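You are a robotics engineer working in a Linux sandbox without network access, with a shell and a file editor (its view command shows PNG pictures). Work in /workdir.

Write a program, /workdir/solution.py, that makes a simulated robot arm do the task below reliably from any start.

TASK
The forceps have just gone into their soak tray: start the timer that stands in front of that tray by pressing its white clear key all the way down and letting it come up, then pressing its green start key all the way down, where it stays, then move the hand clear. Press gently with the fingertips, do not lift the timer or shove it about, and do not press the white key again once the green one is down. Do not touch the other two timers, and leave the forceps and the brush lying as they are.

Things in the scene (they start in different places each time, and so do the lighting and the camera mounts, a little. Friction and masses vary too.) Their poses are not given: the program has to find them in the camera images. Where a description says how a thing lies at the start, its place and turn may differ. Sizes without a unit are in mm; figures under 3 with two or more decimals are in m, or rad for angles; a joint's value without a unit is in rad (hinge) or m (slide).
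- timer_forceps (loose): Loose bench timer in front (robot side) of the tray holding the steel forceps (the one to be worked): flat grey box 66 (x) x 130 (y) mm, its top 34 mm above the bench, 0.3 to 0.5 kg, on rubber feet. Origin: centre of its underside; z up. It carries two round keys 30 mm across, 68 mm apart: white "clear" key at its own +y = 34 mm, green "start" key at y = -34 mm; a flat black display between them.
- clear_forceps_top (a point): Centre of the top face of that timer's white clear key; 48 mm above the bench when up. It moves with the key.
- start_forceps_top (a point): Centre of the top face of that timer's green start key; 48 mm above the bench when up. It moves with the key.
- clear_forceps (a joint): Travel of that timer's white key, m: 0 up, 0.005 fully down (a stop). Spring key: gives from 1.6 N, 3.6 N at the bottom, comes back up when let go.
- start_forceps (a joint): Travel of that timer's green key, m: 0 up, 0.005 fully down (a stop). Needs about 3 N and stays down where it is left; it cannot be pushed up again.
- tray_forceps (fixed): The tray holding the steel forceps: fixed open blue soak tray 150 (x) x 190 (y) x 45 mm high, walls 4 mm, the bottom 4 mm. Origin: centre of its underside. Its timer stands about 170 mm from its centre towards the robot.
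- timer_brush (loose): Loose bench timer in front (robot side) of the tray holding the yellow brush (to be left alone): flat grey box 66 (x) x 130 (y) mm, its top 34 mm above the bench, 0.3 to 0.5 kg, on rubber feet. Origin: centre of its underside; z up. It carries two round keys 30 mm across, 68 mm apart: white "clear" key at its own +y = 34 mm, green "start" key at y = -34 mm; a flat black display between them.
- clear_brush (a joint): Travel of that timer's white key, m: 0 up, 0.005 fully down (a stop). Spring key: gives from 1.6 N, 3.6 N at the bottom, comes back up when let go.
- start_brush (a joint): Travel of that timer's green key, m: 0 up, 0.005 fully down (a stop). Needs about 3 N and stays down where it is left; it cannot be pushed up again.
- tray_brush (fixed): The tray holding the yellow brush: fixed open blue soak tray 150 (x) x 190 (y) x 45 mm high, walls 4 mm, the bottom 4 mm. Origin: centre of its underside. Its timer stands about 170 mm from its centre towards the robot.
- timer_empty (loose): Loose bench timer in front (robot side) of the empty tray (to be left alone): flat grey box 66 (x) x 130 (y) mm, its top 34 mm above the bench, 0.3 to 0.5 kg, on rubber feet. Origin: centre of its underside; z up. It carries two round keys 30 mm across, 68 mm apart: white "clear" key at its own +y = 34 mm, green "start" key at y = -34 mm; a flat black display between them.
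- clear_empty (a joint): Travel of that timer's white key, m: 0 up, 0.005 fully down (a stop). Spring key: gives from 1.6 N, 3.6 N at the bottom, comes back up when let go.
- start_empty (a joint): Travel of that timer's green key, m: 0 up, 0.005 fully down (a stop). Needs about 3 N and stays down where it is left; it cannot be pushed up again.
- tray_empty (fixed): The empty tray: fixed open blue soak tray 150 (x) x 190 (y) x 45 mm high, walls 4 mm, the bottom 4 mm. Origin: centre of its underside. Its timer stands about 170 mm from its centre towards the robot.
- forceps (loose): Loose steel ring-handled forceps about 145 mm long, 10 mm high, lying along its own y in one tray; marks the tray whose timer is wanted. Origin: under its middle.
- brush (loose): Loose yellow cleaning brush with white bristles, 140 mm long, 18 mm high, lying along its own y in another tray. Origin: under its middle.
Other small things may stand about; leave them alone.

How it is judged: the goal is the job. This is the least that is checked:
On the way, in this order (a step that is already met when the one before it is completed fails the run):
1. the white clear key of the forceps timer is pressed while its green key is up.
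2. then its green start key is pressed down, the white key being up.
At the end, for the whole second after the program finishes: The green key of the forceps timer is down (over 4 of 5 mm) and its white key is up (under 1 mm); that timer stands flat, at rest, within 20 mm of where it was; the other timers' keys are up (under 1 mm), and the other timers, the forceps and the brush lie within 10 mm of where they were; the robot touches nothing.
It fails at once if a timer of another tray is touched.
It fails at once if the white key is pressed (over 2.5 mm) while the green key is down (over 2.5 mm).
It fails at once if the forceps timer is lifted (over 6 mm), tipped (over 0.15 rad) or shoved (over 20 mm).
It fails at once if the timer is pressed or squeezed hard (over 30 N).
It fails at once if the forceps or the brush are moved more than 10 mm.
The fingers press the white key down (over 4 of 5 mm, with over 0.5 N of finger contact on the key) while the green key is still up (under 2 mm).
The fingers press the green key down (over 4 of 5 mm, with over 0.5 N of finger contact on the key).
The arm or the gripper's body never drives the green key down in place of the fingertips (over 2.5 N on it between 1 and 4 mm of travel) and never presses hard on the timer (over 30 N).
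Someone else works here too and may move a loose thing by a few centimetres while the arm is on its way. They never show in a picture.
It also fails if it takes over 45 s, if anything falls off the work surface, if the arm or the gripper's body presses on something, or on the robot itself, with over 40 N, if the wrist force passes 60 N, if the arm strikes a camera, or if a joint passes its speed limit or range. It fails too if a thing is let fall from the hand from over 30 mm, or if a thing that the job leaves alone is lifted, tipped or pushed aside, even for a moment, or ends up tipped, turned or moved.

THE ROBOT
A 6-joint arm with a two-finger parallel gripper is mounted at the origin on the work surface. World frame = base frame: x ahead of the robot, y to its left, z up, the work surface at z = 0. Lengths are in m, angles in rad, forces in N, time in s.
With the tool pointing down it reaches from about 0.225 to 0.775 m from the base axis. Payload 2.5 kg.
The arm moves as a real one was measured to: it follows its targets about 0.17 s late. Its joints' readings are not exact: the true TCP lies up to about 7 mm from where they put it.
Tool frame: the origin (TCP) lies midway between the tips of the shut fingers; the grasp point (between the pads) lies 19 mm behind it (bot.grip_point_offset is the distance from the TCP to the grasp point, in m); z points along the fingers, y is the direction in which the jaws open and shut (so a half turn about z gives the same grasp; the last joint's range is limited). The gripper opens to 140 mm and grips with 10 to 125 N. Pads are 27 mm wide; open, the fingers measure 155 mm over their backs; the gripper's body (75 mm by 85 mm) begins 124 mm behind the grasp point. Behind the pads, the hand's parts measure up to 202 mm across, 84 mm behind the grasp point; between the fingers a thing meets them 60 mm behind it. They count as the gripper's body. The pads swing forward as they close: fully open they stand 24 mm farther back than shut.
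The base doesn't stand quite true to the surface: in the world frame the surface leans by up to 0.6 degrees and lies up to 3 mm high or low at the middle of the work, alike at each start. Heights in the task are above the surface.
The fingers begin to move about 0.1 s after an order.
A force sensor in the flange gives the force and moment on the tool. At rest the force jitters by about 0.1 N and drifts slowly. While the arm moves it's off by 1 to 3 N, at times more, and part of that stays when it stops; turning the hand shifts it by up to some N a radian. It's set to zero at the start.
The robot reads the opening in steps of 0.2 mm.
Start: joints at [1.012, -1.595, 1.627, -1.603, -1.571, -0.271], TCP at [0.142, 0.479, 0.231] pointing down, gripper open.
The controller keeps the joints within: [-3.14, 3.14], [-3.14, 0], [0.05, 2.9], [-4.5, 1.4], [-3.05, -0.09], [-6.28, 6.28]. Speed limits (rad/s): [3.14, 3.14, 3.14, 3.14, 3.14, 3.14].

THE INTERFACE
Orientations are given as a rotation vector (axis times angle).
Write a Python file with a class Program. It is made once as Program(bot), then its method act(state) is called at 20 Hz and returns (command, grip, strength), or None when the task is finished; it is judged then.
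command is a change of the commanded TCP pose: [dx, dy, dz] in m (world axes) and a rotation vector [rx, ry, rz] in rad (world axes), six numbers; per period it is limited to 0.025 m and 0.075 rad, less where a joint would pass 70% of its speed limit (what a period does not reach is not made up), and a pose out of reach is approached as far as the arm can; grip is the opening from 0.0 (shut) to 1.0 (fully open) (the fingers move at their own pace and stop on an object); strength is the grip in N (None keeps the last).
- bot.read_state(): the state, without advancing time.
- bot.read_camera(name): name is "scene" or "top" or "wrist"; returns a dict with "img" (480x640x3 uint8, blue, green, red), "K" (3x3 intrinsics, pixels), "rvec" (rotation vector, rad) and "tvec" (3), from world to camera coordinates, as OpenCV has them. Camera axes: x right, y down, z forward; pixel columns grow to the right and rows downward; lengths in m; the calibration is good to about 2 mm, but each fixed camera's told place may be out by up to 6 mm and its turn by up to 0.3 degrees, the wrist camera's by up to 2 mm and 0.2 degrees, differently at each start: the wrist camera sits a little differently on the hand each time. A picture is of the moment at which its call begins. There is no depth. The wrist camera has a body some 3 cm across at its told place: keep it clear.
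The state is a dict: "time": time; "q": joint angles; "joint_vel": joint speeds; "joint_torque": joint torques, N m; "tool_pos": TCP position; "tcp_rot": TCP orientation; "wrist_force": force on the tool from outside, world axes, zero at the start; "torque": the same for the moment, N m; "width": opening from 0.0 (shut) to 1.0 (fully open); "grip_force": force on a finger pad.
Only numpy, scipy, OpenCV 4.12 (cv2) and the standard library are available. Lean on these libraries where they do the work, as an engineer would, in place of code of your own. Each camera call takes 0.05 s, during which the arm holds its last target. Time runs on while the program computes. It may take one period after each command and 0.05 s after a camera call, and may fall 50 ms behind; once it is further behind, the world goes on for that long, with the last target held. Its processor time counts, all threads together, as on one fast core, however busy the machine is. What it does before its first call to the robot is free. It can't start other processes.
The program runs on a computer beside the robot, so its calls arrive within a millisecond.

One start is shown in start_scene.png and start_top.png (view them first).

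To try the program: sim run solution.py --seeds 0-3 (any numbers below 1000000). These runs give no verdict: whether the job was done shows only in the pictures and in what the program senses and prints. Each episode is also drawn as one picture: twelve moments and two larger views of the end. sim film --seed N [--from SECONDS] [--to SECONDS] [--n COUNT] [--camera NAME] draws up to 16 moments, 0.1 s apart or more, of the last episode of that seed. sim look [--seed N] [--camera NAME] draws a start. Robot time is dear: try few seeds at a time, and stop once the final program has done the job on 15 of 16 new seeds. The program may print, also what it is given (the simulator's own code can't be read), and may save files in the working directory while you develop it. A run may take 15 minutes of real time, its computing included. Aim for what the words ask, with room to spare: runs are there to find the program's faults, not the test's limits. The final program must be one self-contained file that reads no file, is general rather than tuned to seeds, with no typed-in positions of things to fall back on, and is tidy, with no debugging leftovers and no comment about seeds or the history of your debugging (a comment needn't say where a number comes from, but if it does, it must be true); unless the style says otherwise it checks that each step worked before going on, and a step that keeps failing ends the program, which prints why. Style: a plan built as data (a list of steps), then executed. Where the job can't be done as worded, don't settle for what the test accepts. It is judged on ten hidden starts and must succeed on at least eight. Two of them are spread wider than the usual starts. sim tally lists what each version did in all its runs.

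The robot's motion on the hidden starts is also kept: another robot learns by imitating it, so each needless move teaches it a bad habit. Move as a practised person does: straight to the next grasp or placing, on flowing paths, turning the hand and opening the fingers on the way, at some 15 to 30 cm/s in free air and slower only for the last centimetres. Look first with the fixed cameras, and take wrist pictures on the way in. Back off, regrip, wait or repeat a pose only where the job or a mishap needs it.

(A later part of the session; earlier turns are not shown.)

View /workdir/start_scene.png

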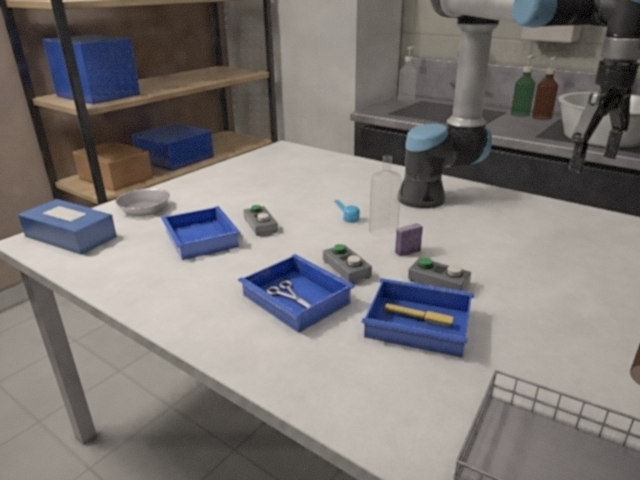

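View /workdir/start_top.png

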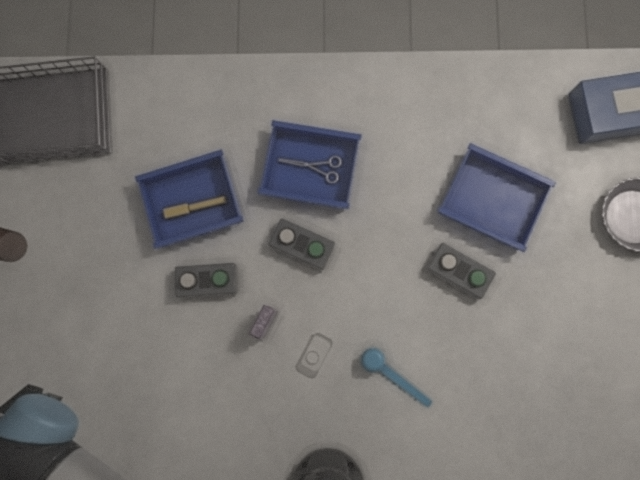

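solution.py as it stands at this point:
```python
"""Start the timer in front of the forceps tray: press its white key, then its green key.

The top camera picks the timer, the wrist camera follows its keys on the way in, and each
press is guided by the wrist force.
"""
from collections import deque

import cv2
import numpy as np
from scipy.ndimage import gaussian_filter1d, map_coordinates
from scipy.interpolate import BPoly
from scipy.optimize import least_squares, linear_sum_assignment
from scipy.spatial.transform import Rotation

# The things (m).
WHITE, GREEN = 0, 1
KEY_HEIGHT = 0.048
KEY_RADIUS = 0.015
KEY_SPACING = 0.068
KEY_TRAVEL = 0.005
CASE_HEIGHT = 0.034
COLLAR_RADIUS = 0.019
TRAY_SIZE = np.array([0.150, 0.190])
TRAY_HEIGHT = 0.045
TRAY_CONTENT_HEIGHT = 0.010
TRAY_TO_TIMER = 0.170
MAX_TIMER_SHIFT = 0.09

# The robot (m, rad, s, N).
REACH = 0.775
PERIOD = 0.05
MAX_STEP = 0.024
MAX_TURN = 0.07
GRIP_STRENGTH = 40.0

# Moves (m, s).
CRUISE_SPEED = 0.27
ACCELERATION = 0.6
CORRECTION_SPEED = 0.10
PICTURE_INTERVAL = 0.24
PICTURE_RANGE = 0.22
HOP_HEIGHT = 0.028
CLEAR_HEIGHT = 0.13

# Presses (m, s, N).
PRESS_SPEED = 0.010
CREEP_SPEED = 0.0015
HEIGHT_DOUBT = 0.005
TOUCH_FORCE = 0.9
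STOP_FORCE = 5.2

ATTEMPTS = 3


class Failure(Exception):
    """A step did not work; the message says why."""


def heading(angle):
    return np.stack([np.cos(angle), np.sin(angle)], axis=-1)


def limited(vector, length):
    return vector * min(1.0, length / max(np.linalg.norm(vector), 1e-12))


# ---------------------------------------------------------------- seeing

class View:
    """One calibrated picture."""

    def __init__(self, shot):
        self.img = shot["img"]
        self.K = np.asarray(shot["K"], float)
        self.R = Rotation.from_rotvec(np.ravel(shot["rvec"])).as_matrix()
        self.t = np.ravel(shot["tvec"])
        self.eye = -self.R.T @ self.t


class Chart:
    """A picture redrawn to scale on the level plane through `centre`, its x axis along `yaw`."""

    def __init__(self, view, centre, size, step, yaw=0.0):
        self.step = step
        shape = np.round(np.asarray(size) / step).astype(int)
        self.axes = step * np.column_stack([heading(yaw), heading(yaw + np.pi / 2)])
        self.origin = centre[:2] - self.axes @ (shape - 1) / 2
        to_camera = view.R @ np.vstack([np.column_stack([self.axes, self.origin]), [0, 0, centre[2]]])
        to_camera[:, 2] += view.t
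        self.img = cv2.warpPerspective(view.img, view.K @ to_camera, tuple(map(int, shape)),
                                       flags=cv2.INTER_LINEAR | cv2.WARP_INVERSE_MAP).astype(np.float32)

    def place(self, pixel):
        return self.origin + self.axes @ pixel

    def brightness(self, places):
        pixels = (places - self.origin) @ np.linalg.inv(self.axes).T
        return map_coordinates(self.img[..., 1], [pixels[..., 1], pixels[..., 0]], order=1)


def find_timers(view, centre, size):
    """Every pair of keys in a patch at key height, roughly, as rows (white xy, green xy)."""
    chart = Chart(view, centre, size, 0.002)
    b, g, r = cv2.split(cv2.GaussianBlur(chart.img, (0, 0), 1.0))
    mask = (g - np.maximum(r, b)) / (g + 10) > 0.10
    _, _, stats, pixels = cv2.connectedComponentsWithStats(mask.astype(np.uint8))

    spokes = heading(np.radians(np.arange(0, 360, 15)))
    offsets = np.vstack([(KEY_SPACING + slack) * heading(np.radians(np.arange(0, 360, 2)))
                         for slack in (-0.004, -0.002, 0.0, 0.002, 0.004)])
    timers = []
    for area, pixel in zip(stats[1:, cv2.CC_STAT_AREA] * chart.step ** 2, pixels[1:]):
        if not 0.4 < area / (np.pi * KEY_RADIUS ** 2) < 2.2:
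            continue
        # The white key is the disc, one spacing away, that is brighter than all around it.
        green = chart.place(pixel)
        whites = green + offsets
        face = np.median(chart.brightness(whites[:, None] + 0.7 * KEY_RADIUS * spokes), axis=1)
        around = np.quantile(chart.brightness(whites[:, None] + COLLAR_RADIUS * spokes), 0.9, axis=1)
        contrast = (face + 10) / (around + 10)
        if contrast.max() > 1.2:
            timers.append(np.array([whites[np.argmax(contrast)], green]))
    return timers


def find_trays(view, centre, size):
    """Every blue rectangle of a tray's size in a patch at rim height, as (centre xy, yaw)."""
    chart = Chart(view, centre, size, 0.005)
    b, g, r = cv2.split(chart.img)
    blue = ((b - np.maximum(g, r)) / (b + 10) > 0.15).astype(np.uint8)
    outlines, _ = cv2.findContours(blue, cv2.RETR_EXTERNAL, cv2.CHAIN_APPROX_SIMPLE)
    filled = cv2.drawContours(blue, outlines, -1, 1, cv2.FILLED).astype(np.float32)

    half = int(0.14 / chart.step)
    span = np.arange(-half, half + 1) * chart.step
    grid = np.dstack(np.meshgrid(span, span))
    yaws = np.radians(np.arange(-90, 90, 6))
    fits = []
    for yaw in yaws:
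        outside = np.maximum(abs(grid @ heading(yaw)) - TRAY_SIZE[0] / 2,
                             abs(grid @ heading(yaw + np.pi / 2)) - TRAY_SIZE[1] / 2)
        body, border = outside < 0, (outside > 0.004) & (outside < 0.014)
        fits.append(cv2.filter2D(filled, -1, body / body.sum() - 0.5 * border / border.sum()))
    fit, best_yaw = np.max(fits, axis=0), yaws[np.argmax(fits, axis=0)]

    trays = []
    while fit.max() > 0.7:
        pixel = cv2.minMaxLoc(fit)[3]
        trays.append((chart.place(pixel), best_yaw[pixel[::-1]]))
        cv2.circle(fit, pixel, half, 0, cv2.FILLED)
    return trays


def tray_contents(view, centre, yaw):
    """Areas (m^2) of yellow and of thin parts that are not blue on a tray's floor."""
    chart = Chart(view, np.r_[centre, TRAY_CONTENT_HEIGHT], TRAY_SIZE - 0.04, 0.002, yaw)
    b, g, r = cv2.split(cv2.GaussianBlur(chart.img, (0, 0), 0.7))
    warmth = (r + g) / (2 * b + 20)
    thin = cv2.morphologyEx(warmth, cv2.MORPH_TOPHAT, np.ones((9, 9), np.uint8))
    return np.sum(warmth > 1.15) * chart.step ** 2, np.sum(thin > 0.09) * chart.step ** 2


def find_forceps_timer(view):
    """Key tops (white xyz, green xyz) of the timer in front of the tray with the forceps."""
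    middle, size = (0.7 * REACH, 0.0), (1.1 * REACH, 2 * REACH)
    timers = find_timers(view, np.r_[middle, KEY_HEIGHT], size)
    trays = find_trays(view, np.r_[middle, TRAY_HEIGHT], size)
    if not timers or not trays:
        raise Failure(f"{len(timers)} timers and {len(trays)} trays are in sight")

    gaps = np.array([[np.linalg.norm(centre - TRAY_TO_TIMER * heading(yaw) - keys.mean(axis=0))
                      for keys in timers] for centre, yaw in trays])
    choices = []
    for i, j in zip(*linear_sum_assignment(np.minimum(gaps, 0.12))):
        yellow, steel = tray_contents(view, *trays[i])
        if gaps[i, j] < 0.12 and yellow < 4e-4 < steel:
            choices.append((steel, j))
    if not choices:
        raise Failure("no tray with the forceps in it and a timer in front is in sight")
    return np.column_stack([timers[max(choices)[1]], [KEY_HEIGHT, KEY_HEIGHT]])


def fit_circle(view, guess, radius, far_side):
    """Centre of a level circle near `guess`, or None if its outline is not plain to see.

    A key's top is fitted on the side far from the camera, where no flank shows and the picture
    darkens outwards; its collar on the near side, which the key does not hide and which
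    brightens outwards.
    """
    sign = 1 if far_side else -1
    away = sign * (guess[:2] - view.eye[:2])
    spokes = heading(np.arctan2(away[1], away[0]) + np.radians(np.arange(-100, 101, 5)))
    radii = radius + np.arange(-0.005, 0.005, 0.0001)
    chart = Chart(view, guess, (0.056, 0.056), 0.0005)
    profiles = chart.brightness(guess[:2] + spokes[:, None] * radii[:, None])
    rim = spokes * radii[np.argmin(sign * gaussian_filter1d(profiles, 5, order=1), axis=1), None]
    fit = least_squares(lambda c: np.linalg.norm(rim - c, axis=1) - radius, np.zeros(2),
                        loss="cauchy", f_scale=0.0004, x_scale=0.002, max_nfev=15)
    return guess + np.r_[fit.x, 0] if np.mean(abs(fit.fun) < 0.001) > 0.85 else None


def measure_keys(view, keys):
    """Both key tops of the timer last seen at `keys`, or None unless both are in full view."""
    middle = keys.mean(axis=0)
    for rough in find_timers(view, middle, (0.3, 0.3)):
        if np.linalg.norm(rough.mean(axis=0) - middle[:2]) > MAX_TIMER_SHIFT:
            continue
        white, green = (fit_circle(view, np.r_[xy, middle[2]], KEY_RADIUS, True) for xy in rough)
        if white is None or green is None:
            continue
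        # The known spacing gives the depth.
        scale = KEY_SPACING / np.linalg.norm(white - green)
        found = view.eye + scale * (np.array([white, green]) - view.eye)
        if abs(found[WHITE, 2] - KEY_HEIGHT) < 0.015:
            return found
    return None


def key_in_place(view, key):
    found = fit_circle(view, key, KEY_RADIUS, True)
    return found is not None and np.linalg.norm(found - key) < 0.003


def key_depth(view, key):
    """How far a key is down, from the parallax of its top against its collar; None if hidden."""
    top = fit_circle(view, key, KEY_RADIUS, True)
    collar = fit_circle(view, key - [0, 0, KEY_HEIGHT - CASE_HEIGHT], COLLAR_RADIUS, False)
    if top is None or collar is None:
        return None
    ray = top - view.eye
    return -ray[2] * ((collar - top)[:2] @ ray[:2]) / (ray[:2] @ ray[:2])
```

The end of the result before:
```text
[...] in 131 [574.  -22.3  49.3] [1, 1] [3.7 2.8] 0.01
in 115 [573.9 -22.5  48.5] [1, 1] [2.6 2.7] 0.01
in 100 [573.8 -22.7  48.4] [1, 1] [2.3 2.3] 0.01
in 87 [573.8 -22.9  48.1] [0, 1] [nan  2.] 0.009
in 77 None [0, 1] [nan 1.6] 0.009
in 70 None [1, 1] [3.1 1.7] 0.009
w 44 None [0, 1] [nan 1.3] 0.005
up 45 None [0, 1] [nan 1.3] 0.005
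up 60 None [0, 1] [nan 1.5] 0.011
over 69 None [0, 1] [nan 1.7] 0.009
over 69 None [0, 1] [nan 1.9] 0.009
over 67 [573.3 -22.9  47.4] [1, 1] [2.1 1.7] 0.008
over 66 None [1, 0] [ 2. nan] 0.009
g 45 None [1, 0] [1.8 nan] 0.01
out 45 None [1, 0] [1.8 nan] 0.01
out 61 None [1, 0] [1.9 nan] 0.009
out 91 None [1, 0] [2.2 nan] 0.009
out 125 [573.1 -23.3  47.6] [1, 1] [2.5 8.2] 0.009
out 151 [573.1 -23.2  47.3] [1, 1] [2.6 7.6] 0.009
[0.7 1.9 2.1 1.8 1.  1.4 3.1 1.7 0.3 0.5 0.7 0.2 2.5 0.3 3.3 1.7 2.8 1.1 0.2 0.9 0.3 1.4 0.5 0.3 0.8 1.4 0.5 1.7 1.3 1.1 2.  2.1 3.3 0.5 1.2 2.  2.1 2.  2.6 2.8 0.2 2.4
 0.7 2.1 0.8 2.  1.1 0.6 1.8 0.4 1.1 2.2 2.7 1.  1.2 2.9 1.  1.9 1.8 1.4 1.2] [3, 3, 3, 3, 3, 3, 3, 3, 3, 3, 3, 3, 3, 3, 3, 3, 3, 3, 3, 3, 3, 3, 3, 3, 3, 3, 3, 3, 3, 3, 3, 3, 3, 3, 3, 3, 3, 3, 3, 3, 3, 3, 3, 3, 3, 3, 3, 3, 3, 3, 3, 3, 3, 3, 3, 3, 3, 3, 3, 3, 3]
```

```bash
cd /workdir; python3 - <<'E'
s=open('solution.py').read()
s=s.replace("CASE_HEIGHT = 0.034\n","KEY_ABOVE_COLLAR = 0.011\n").replace("KEY_HEIGHT - CASE_HEIGHT","KEY_ABOVE_COLLAR")
s=s.replace("from scipy.ndimage import gaussian_filter1d, map_coordinates\nfrom scipy.interpolate import BPoly\n","from scipy.interpolate import BPoly\nfrom scipy.ndimage import gaussian_filter1d, map_coordinates\n")
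s=s.replace("import deque","import deque, namedtuple")
a,b=s.index("# Moves (m, s)."),s.index("ATTEMPTS = 3")
s=s[:a]+'''# Moves (m, rad, s, N).
CRUISE_SPEED = 0.24
TURN_SPEED = 1.1
ACCELERATION = 0.6
CORRECTION_SPEED = 0.10
PICTURE_INTERVAL = 0.19
PICTURE_RANGE = 0.22
HOP_HEIGHT = 0.03
CLEAR_HEIGHT = 0.12
BUMP_FORCE = 10.0

# Presses (m, s, N).
SEEN_GAP = 0.007        # a press starts this far above a key whose height was only seen
FELT_GAP = 0.0035       # ... and this far above it once the height has been felt
PRESS_SPEED = 0.010
CREEP_SPEED = 0.0015
SETTLE_TIME = 0.22
TOUCH_FORCE = 1.0
STOP_FORCE = 5.2
JAM_FORCE = 7.5

'''+s[b:]
s+='''

# ---------------------------------------------------------------- paths

def curve(controls):
    """Points of a Bezier curve drawn in cylindrical coordinates, so that it swings round the base."""
    x, y, z = np.transpose(controls)
    polar = np.column_stack([np.arctan2(y, x), np.hypot(x, y), z])
    angle, radius, z = BPoly(polar[:, None], [0, 1])(np.linspace(0, 1, 120)).T
    return np.column_stack([radius[:, None] * heading(angle), z])


def swing(start, end):
    """Stay high over the bench, then come down on `end` from above."""
    return curve([start, np.r_[end[:2], start[2]], end])


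def hop(start, end):
    """Leave upwards and arrive downwards."""
    return curve([start, start + [0, 0, HOP_HEIGHT], end + [0, 0, HOP_HEIGHT], end])


def rise(start, end):
    """Leave upwards."""
    return curve([start, np.r_[start[:2], (start[2] + end[2]) / 2], end])


def along(points, share):
    """The point at a share of a path's length, and that length."""
    run = np.r_[0, np.cumsum(np.linalg.norm(np.diff(points, axis=0), axis=1))]
    return np.array([np.interp(share * run[-1], run, axis) for axis in points.T]), max(run[-1], 1e-4)


# ---------------------------------------------------------------- the plan

# `action` names a method of Program. When a step fails, its `remedy` steps run and it is tried again.
Step = namedtuple("Step", "title action args remedy", defaults=((), ()))


def make_plan():
    look_again = Step("back off and find the keys again", "look_again")
    reach_white = Step("reach the white key", "reach", (WHITE, swing), (look_again,))
    reach_green = Step("reach the green key", "reach", (GREEN, hop), (look_again,))
    press_green = Step("press the green key", "press", (GREEN,), (look_again, reach_green))
    return [
        Step("find the forceps timer", "survey"),
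        reach_white,
        Step("press the white key", "press", (WHITE,), (look_again, reach_white)),
        reach_green,
        press_green,
        Step("move clear and check the keys", "move_clear", (),
             (reach_green._replace(args=(GREEN, swing)), press_green)),
    ]


class Program:
    """Runs the plan. Each action is a generator that yields one (position, yaw) target a period."""

    def __init__(self, bot):
        self.bot = bot
        self.state = bot.read_state()
        self.position = np.array(self.state["tool_pos"])     # as commanded
        x_axis = Rotation.from_rotvec(self.state["tcp_rot"]).apply([1, 0, 0])
        self.yaw = np.arctan2(x_axis[1], x_axis[0])          # as commanded
        self.keys = None                                     # key tops as last seen
        self.stops = {}                                      # TCP height at each key's stop, once felt
        self.views = []                                      # wrist pictures of the latest move
        self.targets = self.execute(make_plan())

    def act(self, state):
        self.state = state
        target = next(self.targets, None)
        if target is None:
            return None
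        move = limited(target[0] - self.position, MAX_STEP)
        turn = np.clip(target[1] - self.yaw, -MAX_TURN, MAX_TURN)
        self.position = self.position + move
        self.yaw += turn
        return np.r_[move, 0.0, 0.0, turn], 0.0, GRIP_STRENGTH

    def execute(self, plan):
        pending, failed = list(plan), []
        while pending:
            step = pending.pop(0)
            try:
                yield from getattr(self, step.action)(*step.args)
            except Failure as reason:
                failed.append(step.title)
                print(f"Could not {step.title}: {reason}.")
                if failed.count(step.title) == ATTEMPTS:
                    print(f"Giving up after {ATTEMPTS} tries.")
                    if self.position[2] < CLEAR_HEIGHT:
                        yield from self.withdraw()
                    return
                pending[:0] = [*step.remedy, step]
        print("The forceps timer is cleared and started.")

    # Actions.

    def survey(self):
        self.keys = find_forceps_timer(View(self.bot.read_camera("top")))
        yield from ()

    def reach(self, key, shape):
        """Bring the shut fingertips just above a key, following the timer should it be moved."""
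        across = self.keys[WHITE] - self.keys[GREEN]
        # With the jaws along the row of keys, the fingers never hide both keys at once.
        yaw = np.arctan2(across[1], across[0]) % np.pi - np.pi / 2
        gap = FELT_GAP if self.stops else SEEN_GAP
        yield from self.travel(shape, lambda: np.r_[self.keys[key, :2], self.key_height() + gap],
                               yaw, PRESS_SPEED, watch=True)
        if not self.keys_confirmed:
            raise Failure("the wrist camera lost sight of the keys")
        if self.state["width"] > 0.03:
            raise Failure("the fingers are not shut")
        if key == GREEN and self.seen_depth(WHITE, 0.0) > 0.7 * KEY_TRAVEL:
            raise Failure("the white key has not come up")

    def press(self, key):
        """Push a key to its stop.

        The stop is stiff and the arm lags, so waiting for the force to rise would press hard.
        The target goes just one key travel below the first touch, and only creeps from there.
        """
        lowest = self.key_height() - KEY_TRAVEL - 0.004
        settled = self.state["time"] + SETTLE_TIME
        zero, free_forces = self.state["wrist_force"][2], deque(maxlen=10)
        while True:
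            height, reading = self.state["tool_pos"][2], self.state["wrist_force"][2]
            force = reading - zero
            if force < TOUCH_FORCE or len(free_forces) < 2:
                last_free = height
                if self.state["time"] > settled:
                    free_forces.append(reading)
                    zero = np.median(free_forces)
            full_travel = last_free - height > 0.85 * KEY_TRAVEL
            if force > (STOP_FORCE if full_travel else JAM_FORCE):
                break
            if height < lowest or height - self.position[2] > 0.05:
                raise Failure("the fingers met no stop")
            near_stop = max(last_free - KEY_TRAVEL - PRESS_SPEED * PERIOD / 2, self.stops.get(key, -np.inf))
            drop = np.clip(self.position[2] - near_stop, CREEP_SPEED * PERIOD, PRESS_SPEED * PERIOD)
            yield self.position - [0, 0, drop], self.yaw

        as_deep_as_white = key == GREEN and abs(height - self.stops[WHITE]) < 0.001
        if not (full_travel or as_deep_as_white):
            raise Failure(f"it gave only {1000 * (last_free - height):.1f} mm")
        self.stops[key] = height

    def move_clear(self):
        yield from self.withdraw()
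        self.take_picture()
        if self.seen_depth(GREEN, KEY_TRAVEL) < 0.4 * KEY_TRAVEL:
            raise Failure("the green key has not stayed down")

    def look_again(self):
        yield from self.withdraw(back=0.05)
        self.take_picture()
        if not self.keys_confirmed:
            raise Failure("the timer is not in sight")

    # Their parts.

    def withdraw(self, back=0.0):
        nearest = min(self.keys, key=lambda top: np.linalg.norm(top - self.position))
        goal = nearest + np.r_[-back * heading(self.yaw), CLEAR_HEIGHT]
        yield from self.travel(rise, lambda: goal, self.yaw, PRESS_SPEED, watch=False)
        for _ in range(round(SETTLE_TIME / PERIOD)):
            yield goal, self.yaw

    def travel(self, shape, goal, yaw, end_speed, watch):
        """Follow the path `shape` to goal(), which may change on the way as pictures come in."""
        start, start_yaw, aim = self.position, self.yaw, goal()
        turn = yaw - start_yaw
        share = speed = 0.0
        pictured = self.bot.read_state()["time"]
        forces = deque(maxlen=10)
        self.views = []
        while True:
            forces.append(self.state["wrist_force"][2])
            if forces[-1] - np.median(forces) > BUMP_FORCE and share > 0.2:
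                raise Failure("the hand bumped into something")

            dt = PERIOD
            near = np.linalg.norm((self.state["tool_pos"] - aim)[:2]) < PICTURE_RANGE
            if watch and near and self.state["time"] - pictured > PICTURE_INTERVAL:
                pictured = self.state["time"]
                self.take_picture()
                dt += PERIOD

            aim = aim + limited((goal() - aim) * dt / (3 * PERIOD), CORRECTION_SPEED * dt)
            path = shape(start, aim)
            length = along(path, share)[1]
            # While the aim is still catching up with the goal, brake short of the end.
            on_aim = np.linalg.norm(goal() - aim) < 0.002
            room = max((1 - share) * length - speed * dt / 2 - (0.0 if on_aim else 0.015), 0.0)
            speed = min(speed + ACCELERATION * dt, CRUISE_SPEED,
                        TURN_SPEED * length / (1.5 * abs(turn) + 1e-6),
                        np.sqrt(2 * ACCELERATION * room + on_aim * end_speed ** 2))
            share = min(share + speed * dt / length, 1.0)
            yield along(path, share)[0], start_yaw + turn * share ** 2 * (3 - 2 * share)
            if share == 1.0:
                return

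    def take_picture(self):
        view = View(self.bot.read_camera("wrist"))
        self.views.append(view)
        found = measure_keys(view, self.keys)
        if found is not None:
            self.keys = found
        self.keys_confirmed = found is not None or any(key_in_place(view, top) for top in self.keys)

    def key_height(self):
        """TCP height at which the fingertips meet a key that is up."""
        return self.stops[WHITE] + KEY_TRAVEL if self.stops else self.keys[WHITE, 2]

    def seen_depth(self, key, if_hidden):
        depths = [key_depth(view, self.keys[key]) for view in self.views[-2:]]
        depths = [depth for depth in depths if depth is not None]
        return np.mean(depths) if depths else if_hidden
'''
s=s.replace("        self.stops = {}   ","        self.keys_confirmed = False                          # the latest wrist picture agrees with them\n        self.stops = {}   ")
open('solution.py','w').write(s)
E
cat > wrap.txt <<'E'

import pickle,zlib
np.set_printoptions(precision=1,suppress=True,linewidth=200)
_P=Program
class Program(_P):
    def __init__(s,bot):
        s.log=[];s.all=[];s.tag='';super().__init__(bot)
    def act(s,st):
        r=super().act(st);s.log.append((s.tag,st,s.position.copy()))
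        if r is None:
            k=zlib.crc32(s.log[0][1]['joint_vel'].tobytes())
            print('final depth',np.array([s.seen_depth(i,np.nan) for i in(0,1)])*1e3,'shift',(s.keys-s.k1)[:,:2].ravel()*1e3,k)
            pickle.dump((s.log,s.all),open(f'data/r_{k}.pkl','wb'))
        return r
    def take_picture(s):
        k=s.keys;super().take_picture();v=s.views[-1]
        s.all.append((s.state,dict(img=v.img,K=v.K,rvec=Rotation.from_matrix(v.R).as_rotvec(),tvec=v.t),s.keys))
        s.tag+='M' if k is not s.keys else 'c' if s.keys_confirmed else '.'
        if abs(k-s.keys).max()>(0.003 if s.tag.count('M')>1 else .013): print('JUMP t %.2f'%s.state['time'],(s.keys-k).ravel()*1e3,'hand',(s.state['tool_pos']-k[0])*1e3)
    def press(s,key):
        n=len(s.log);h=s.key_height();s.tag+='|'
        if key==0:s.k1=s.keys
        yield from super().press(key)
        print('key',key,s.keys[key]*1e3,'t %.2f-%.2f'%(s.log[n][1]['time'],s.state['time']),'felt-exp %.1f'%((s.stops[key]+.005-h)*1e3),'xyerr',(s.state['tool_pos']-s.keys[key])[:2]*1e3,'wdepth %.1f'%(s.seen_depth(0,np.nan)*1e3) if 0 else '',s.tag if key else '')
        print('   ',np.array([l[1]['wrist_force'][2] for l in s.log[n:]]))
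E
cat solution.py wrap.txt > dev.py; sim run dev.py --seeds 0-5
```

```text
seed 0: ran (10.53 s, 0.08 s of it while the program computed)
  peaks (forces smoothed over 0.04 s; joint_speed as a share of its limit): {'wrist_N': 7.25, 'joint_speed': 0.18}
  printed:
    key 0 [ 451.1 -231.9   49.9] t 4.53-5.98 felt-exp 0.8 xyerr [ 0.  -0.1]  
        [-0.7 -0.2  0.1  0.5  0.2 -0.2  0.1  0.1  0.1 -0.1  0.   0.2  0.   0.   0.5  0.1  1.9  2.2  2.   2.4  2.3  2.8  3.1  3.4  3.9  3.4  3.3  3.7  3.4]
    key 1 [ 448.6 -300.5   48.7] t 6.78-8.03 felt-exp 0.3 xyerr [ 0.1 -0. ]  ..MMMcc|ccM|
        [-0.1 -0.1  0.1  0.4  0.3  0.  -0.1  0.2  0.4  0.2  0.2  2.8  3.1  3.1  2.9  3.   3.1  3.2  3.2  3.1  2.4  3.2  3.2  3.1  5.2]
    The forceps timer is cleared and started.
    final depth [0.4 6.2] shift [-1.2 -0.9 -0.1 -0.9] 1804703
seed 1: ran (9.68 s, 0.08 s of it while the program computed)
  peaks (forces smoothed over 0.04 s; joint_speed as a share of its limit): {'wrist_N': 6.76, 'joint_speed': 0.18}
  printed:
    key 0 [573.9 -22.7  48.4] t 3.78-5.13 felt-exp 1.5 xyerr [ 0.1 -0. ]  
        [-0.5 -0.4  0.1  0.2  0.4  0.2  0.3 -0.   0.2  0.3 -0.   0.3  0.1  0.2  1.2  1.7  2.4  2.2  2.4  2.7  2.7  3.4  3.2  3.6  3.8  3.8  3.9]
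    key 1 [534.1 -78.5  47. ] t 5.93-7.18 felt-exp 0.2 xyerr [ 0.1 -0. ]  ..MMMMc|ccM|
        [-0.2 -0.3  0.3  0.3  0.1  0.3 -0.  -0.2  0.   0.   0.5  3.1  3.   3.3  3.2  3.   3.4  3.2  2.9  3.1  2.9  2.9  3.1  3.6  5.2]
    The forceps timer is cleared and started.
    final depth [0.1 5.3] shift [-0.8 -0.6  0.5 -1.4] 2863279167
seed 2: ran (8.14 s, 0.09 s of it while the program computed)
  peaks (forces smoothed over 0.04 s; joint_speed as a share of its limit): {'wrist_N': 6.77, 'joint_speed': 0.2}
  printed:
    key 0 [381.6 321.   48. ] t 2.19-3.54 felt-exp 3.1 xyerr [0.1 0. ]  
        [ 0.1 -0.4 -0.1  0.3  0.1  0.4  0.1 -0.   0.1  0.1  0.4  0.2  1.7  1.7  1.8  1.9  2.6  2.9  2.8  3.1  3.4  3.5  3.6  3.9  3.8  4.1  3.7]
    key 1 [414.  260.9  48.1] t 4.34-5.64 felt-exp -0.3 xyerr [0.1 0.1]  MMMMMMc|ccM|
        [-0.1 -0.1 -0.3  0.3  0.3  0.3  0.8  0.7  0.2  0.3  0.2  0.2  3.4  3.   2.8  3.1  3.5  3.   2.9  3.2  3.2  3.1  3.4  3.2  3.2  4.2]
    The forceps timer is cleared and started.
    final depth [0.8 8.5] shift [ 0.1 -0.7  1.3 -0. ] 3916415309
seed 3: ran (9.82 s, 0.07 s of it while the program computed)
  peaks (forces smoothed over 0.04 s; joint_speed as a share of its limit): {'wrist_N': 6.93, 'joint_speed': 0.2}
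  printed:
    key 0 [463.3 -47.1  50.6] t 3.67-5.28 felt-exp -0.3 xyerr [ 0.1 -0.1]  
        [-0.8 -0.1 -0.2 -0.3 -0.2  0.2  0.2 -0.1  0.1  0.2 -0.   0.1  0.1 -0.1  0.3  0.2  0.3  0.6  1.7  2.   2.2  1.9  2.   2.8  2.7  2.6  3.   2.9  3.   3.3  3.2  3.5]
    key 1 [ 453.8 -115.3   47.7] t 6.08-7.33 felt-exp 0.2 xyerr [0.2 0. ]  .MMMMcc|ccM|
        [-0.2 -0.7 -0.2 -0.2 -0.4  0.  -0.4 -0.   0.   0.1  0.1  3.   3.2  2.9  3.1  2.7  2.9  2.8  2.6  2.6  2.8  2.5  2.7  2.9  4.2]
    The forceps timer is cleared and started.
    final depth [0.8 8.1] shift [-1.1 -1.3  0.4 -1.5] 194885060
seed 4: ran (8.38 s, 0.08 s of it while the program computed)
  peaks (forces smoothed over 0.04 s; joint_speed as a share of its limit): {'wrist_N': 6.96, 'joint_speed': 0.23}
  printed:
    key 0 [466.7 395.5  47.3] t 2.38-3.73 felt-exp 3.6 xyerr [0.1 0.1]  
        [-0.1  0.  -0.1  0.1  0.2  0.2  0.6  0.5  0.4  0.4  2.   2.2  1.9  2.4  2.4  3.1  3.3  3.   3.3  3.7  3.8  3.4  3.7  3.9  4.1  3.8  4.7]
    key 1 [477.6 328.   46.5] t 4.53-5.88 felt-exp -0.3 xyerr [0.1 0.1]  .MMMMMc|ccM|
        [-0.4 -0.5 -0.  -0.5  0.3  0.6  0.4  0.2  0.7  0.4  0.2 -0.1  3.4  2.9  2.9  3.4  3.3  3.2  3.2  3.2  2.9  3.5  3.2  3.1  2.9  3.3  5.5]
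    The forceps timer is cleared and started.
    final depth [0.6 6.2] shift [-0.1 -0.8  1.2 -0.6] 2660916880
seed 5: ran (10.64 s, 0.09 s of it while the program computed)
  peaks (forces smoothed over 0.04 s; joint_speed as a share of its limit): {'wrist_N': 7.72, 'joint_speed': 0.18}
  printed:
    key 0 [ 443.7 -284.7   49. ] t 4.79-6.14 felt-exp 1.9 xyerr [ 0.  -0.1]  
        [-0.6  0.  -0.5  0.3 -0.   0.1  0.5  0.4  0.4  0.6 -0.1 -0.2 -0.1  1.1  1.6  2.1  2.2  2.4  2.5  2.9  3.1  3.3  3.4  3.4  3.7  3.6  5.5]
    key 1 [ 443.9 -352.7   49. ] t 6.94-8.14 felt-exp 0.3 xyerr [ 0.  -0.1]  .MMMMcc|ccc|
        [-0.4 -0.6 -0.2  0.3 -0.1  0.4  0.1  0.2  0.1 -0.3  0.8  3.   3.2  3.1  2.9  2.9  2.9  3.6  2.9  3.   3.1  3.   3.3  5.3]
    The forceps timer is cleared and started.
    final depth [0.8 8.5] shift [0. 0. 0. 0.] 598762466
seed 0 drawn, picture: /workdir/pics/film_13_0.png
seed 1 drawn, picture: /workdir/pics/film_13_1.png
seed 2 drawn, picture: /workdir/pics/film_13_2.png
seed 3 drawn, picture: /workdir/pics/film_13_3.png
seed 4 drawn, picture: /workdir/pics/film_13_4.png
seed 5 drawn, picture: /workdir/pics/film_13_5.png
6 run
```

View /workdir/pics/film_13_5.png

```bash
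cd /workdir; python3 -c "
import pickle,numpy as np
log,_=pickle.load(open('data/r_598762466.pkl','rb'))
t=np.array([l[1]['time'] for l in log]);p=np.array([l[1]['tool_pos'] for l in log])
print((np.linalg.norm(np.diff(p,axis=0),axis=1)/np.diff(t)*100).round(1).tolist())"; sim run dev.py --seeds 6-11 | grep -v '^        \['
```

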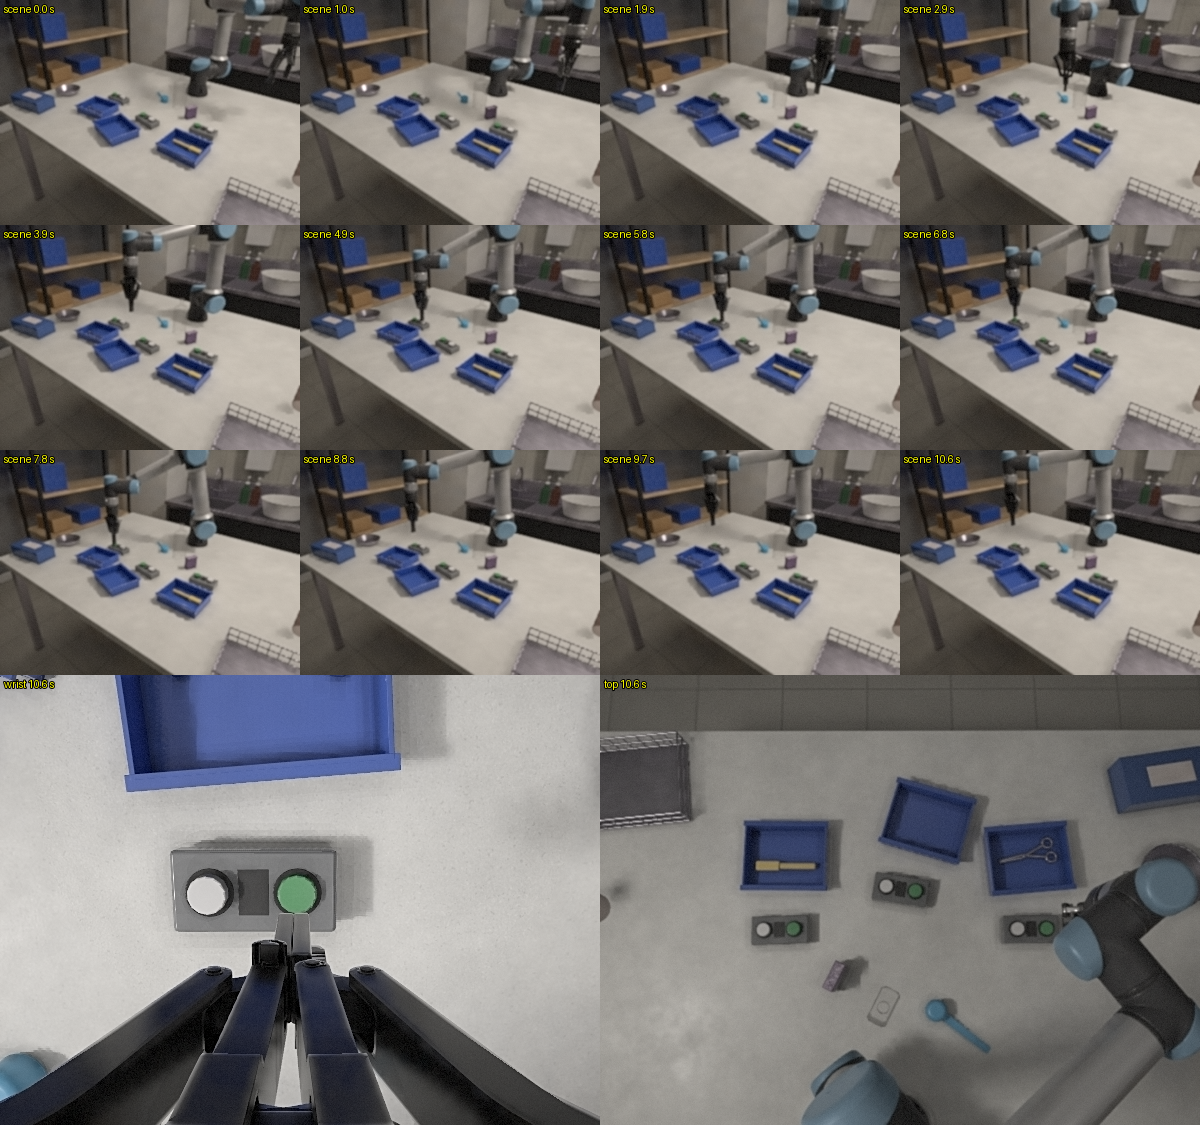

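```text
[0.0, 0.5, 1.8, 3.9, 6.3, 9.0, 11.8, 14.8, 17.6, 20.2, 21.8, 22.8, 23.3, 23.6, 23.8, 23.9, 23.9, 24.0, 24.0, 24.0, 24.0, 24.0, 24.0, 24.0, 24.0, 24.0, 24.0, 24.0, 24.0, 24.0, 24.0, 24.0, 24.0, 24.0, 24.0, 24.0, 24.0, 24.0, 24.0, 24.0, 24.0, 24.0, 24.0, 24.0, 24.0, 23.9, 24.0, 24.0, 24.0, 24.0, 24.0, 24.0, 24.0, 24.0, 24.0, 24.0, 24.0, 24.0, 24.0, 24.0, 24.0, 24.0, 24.0, 24.0, 24.0, 24.0, 24.0, 22.2, 20.8, 25.4, 23.9, 21.1, 24.8, 23.2, 21.3, 25.8, 24.2, 21.8, 26.2, 24.5, 20.7, 22.8, 18.2, 12.0, 10.5, 6.5, 3.1, 2.2, 1.6, 1.3, 1.2, 1.1, 1.1, 1.0, 1.0, 1.0, 1.0, 1.0, 1.0, 0.9, 0.9, 1.0, 1.0, 0.9, 1.0, 1.0, 1.0, 0.9, 0.7, 0.5, 0.3, 0.2, 0.1, 0.0, 0.3, 1.5, 3.5, 6.4, 9.5, 15.9, 17.9, 16.0, 17.9, 13.7, 8.7, 7.0, 5.2, 3.5, 2.2, 1.6, 1.3, 1.1, 1.1, 1.0, 1.0, 1.0, 0.8, 0.9, 1.0, 1.0, 1.0, 1.0, 1.0, 1.0, 0.9, 0.7, 0.5, 0.3, 0.2, 0.1, 0.0, 0.3, 1.3, 3.6, 6.2, 8.9, 11.8, 14.7, 17.6, 20.2, 21.9, 22.5, 22.0, 20.4, 18.1, 15.6, 12.8, 10.0, 7.0, 4.5, 2.8, 1.6, 0.9]
seed 6: ran (11.24 s, 0.09 s of it while the program computed)
  peaks (forces smoothed over 0.04 s; joint_speed as a share of its limit): {'wrist_N': 7.16, 'joint_speed': 0.18}
  printed:
    key 0 [ 468.9 -270.1   52.8] t 4.79-6.74 felt-exp -2.0 xyerr [ 0.  -0.1]  
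    JUMP t 7.34 [-1.7 -0.8 -4.3 -1.1 -0.8 -4.3] hand [  0.6 -46.   16.9]
    key 1 [ 466.8 -338.8   48.5] t 7.54-8.74 felt-exp 0.3 xyerr [0.2 0. ]  .MMMMcc|ccM|
    The forceps timer is cleared and started.
    final depth [0.2 nan] shift [-1.9 -1.3 -0.4 -1.3] 1226223543
seed 7: ran (10.73 s, 0.08 s of it while the program computed)
  peaks (forces smoothed over 0.04 s; joint_speed as a share of its limit): {'wrist_N': 7.28, 'joint_speed': 0.18}
  printed:
    key 0 [ 480.5 -203.    51. ] t 4.43-6.23 felt-exp -0.5 xyerr [ 0.  -0.1]  
    JUMP t 6.83 [-1.3 -0.5 -3.7 -1.1 -0.5 -3.7] hand [ -3.6 -45.9  18.3]
    key 1 [ 472.2 -271.2   47.3] t 7.03-8.23 felt-exp 0.3 xyerr [ 0.2 -0. ]  ..MMMcc|ccM|
    The forceps timer is cleared and started.
    final depth [0.8 8.2] shift [-1.6 -1.3 -0.3 -1.4] 2191567227
seed 8: ran (8.39 s, 0.09 s of it while the program computed)
  peaks (forces smoothed over 0.04 s; joint_speed as a share of its limit): {'wrist_N': 7.07, 'joint_speed': 0.27}
  printed:
    key 0 [464.7 340.6  48.4] t 2.59-3.89 felt-exp 2.4 xyerr [0. 0.]  
    key 1 [449.9 273.6  48.6] t 4.69-5.89 felt-exp -0.1 xyerr [0.1 0.1]  MMMMMMcc|ccM|
    The forceps timer is cleared and started.
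    final depth [1.  6.6] shift [-0.  -0.4  1.3 -0.7] 61878058
seed 9: ran (12.54 s, 0.09 s of it while the program computed)
  peaks (forces smoothed over 0.04 s; joint_speed as a share of its limit): {'wrist_N': 6.89, 'joint_speed': 0.21}
  printed:
    Could not reach the white key: the wrist camera lost sight of the keys.
    key 0 [ 392.4 -238.9   48.7] t 6.69-7.99 felt-exp 2.4 xyerr [ 0.  -0.1]  
    key 1 [ 406.  -305.5   48.7] t 8.79-10.04 felt-exp 0.2 xyerr [ 0.  -0.1]  .......MMMMc|ccc|
    The forceps timer is cleared and started.
    final depth [0.  6.1] shift [-1.  -0.8  0.3 -0.5] 3777360250
seed 10: ran (10.07 s, 0.07 s of it while the program computed)
  peaks (forces smoothed over 0.04 s; joint_speed as a share of its limit): {'wrist_N': 6.54, 'joint_speed': 0.18}
  printed:
    key 0 [ 518.3 -121.6   48.3] t 4.12-5.47 felt-exp 1.9 xyerr [ 0.1 -0.1]  
    key 1 [ 520.3 -190.1   46. ] t 6.28-7.58 felt-exp 0.2 xyerr [0.1 0. ]  ..MMMcc|ccM|
    The forceps timer is cleared and started.
    final depth [-0.   5.7] shift [-1.1 -1.1  0.3 -1.1] 1113217160
seed 11: ran (8.07 s, 0.07 s of it while the program computed)
  peaks (forces smoothed over 0.04 s; joint_speed as a share of its limit): {'wrist_N': 6.58, 'joint_speed': 0.24}
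  printed:
    JUMP t 1.23 [13.3 -3.2 -8.2 12.3 -3.3 -8.2] hand [-102.2   64.6  157.8]
    JUMP t 1.82 [-3.2  4.8  7.4 -1.4  5.   7.4] hand [-12.5  10.3  75.7]
    key 0 [424.5 369.8  47.8] t 2.33-3.52 felt-exp 3.3 xyerr [0.1 0. ]  
    key 1 [431.9 302.2  47.8] t 4.33-5.58 felt-exp -0.3 xyerr [0. 0.]  ..MMcMcc|c.c|
    The forceps timer is cleared and started.
    final depth [0.5 5.9] shift [-0.3 -0.3  0.9 -0.1] 491280996
seed 6 drawn, picture: /workdir/pics/film_19_6.png
seed 7 drawn, picture: /workdir/pics/film_19_7.png
seed 8 drawn, picture: /workdir/pics/film_19_8.png
seed 9 drawn, picture: /workdir/pics/film_19_9.png
seed 10 drawn, picture: /workdir/pics/film_19_10.png
seed 11 drawn, picture: /workdir/pics/film_19_11.png
6 run
```

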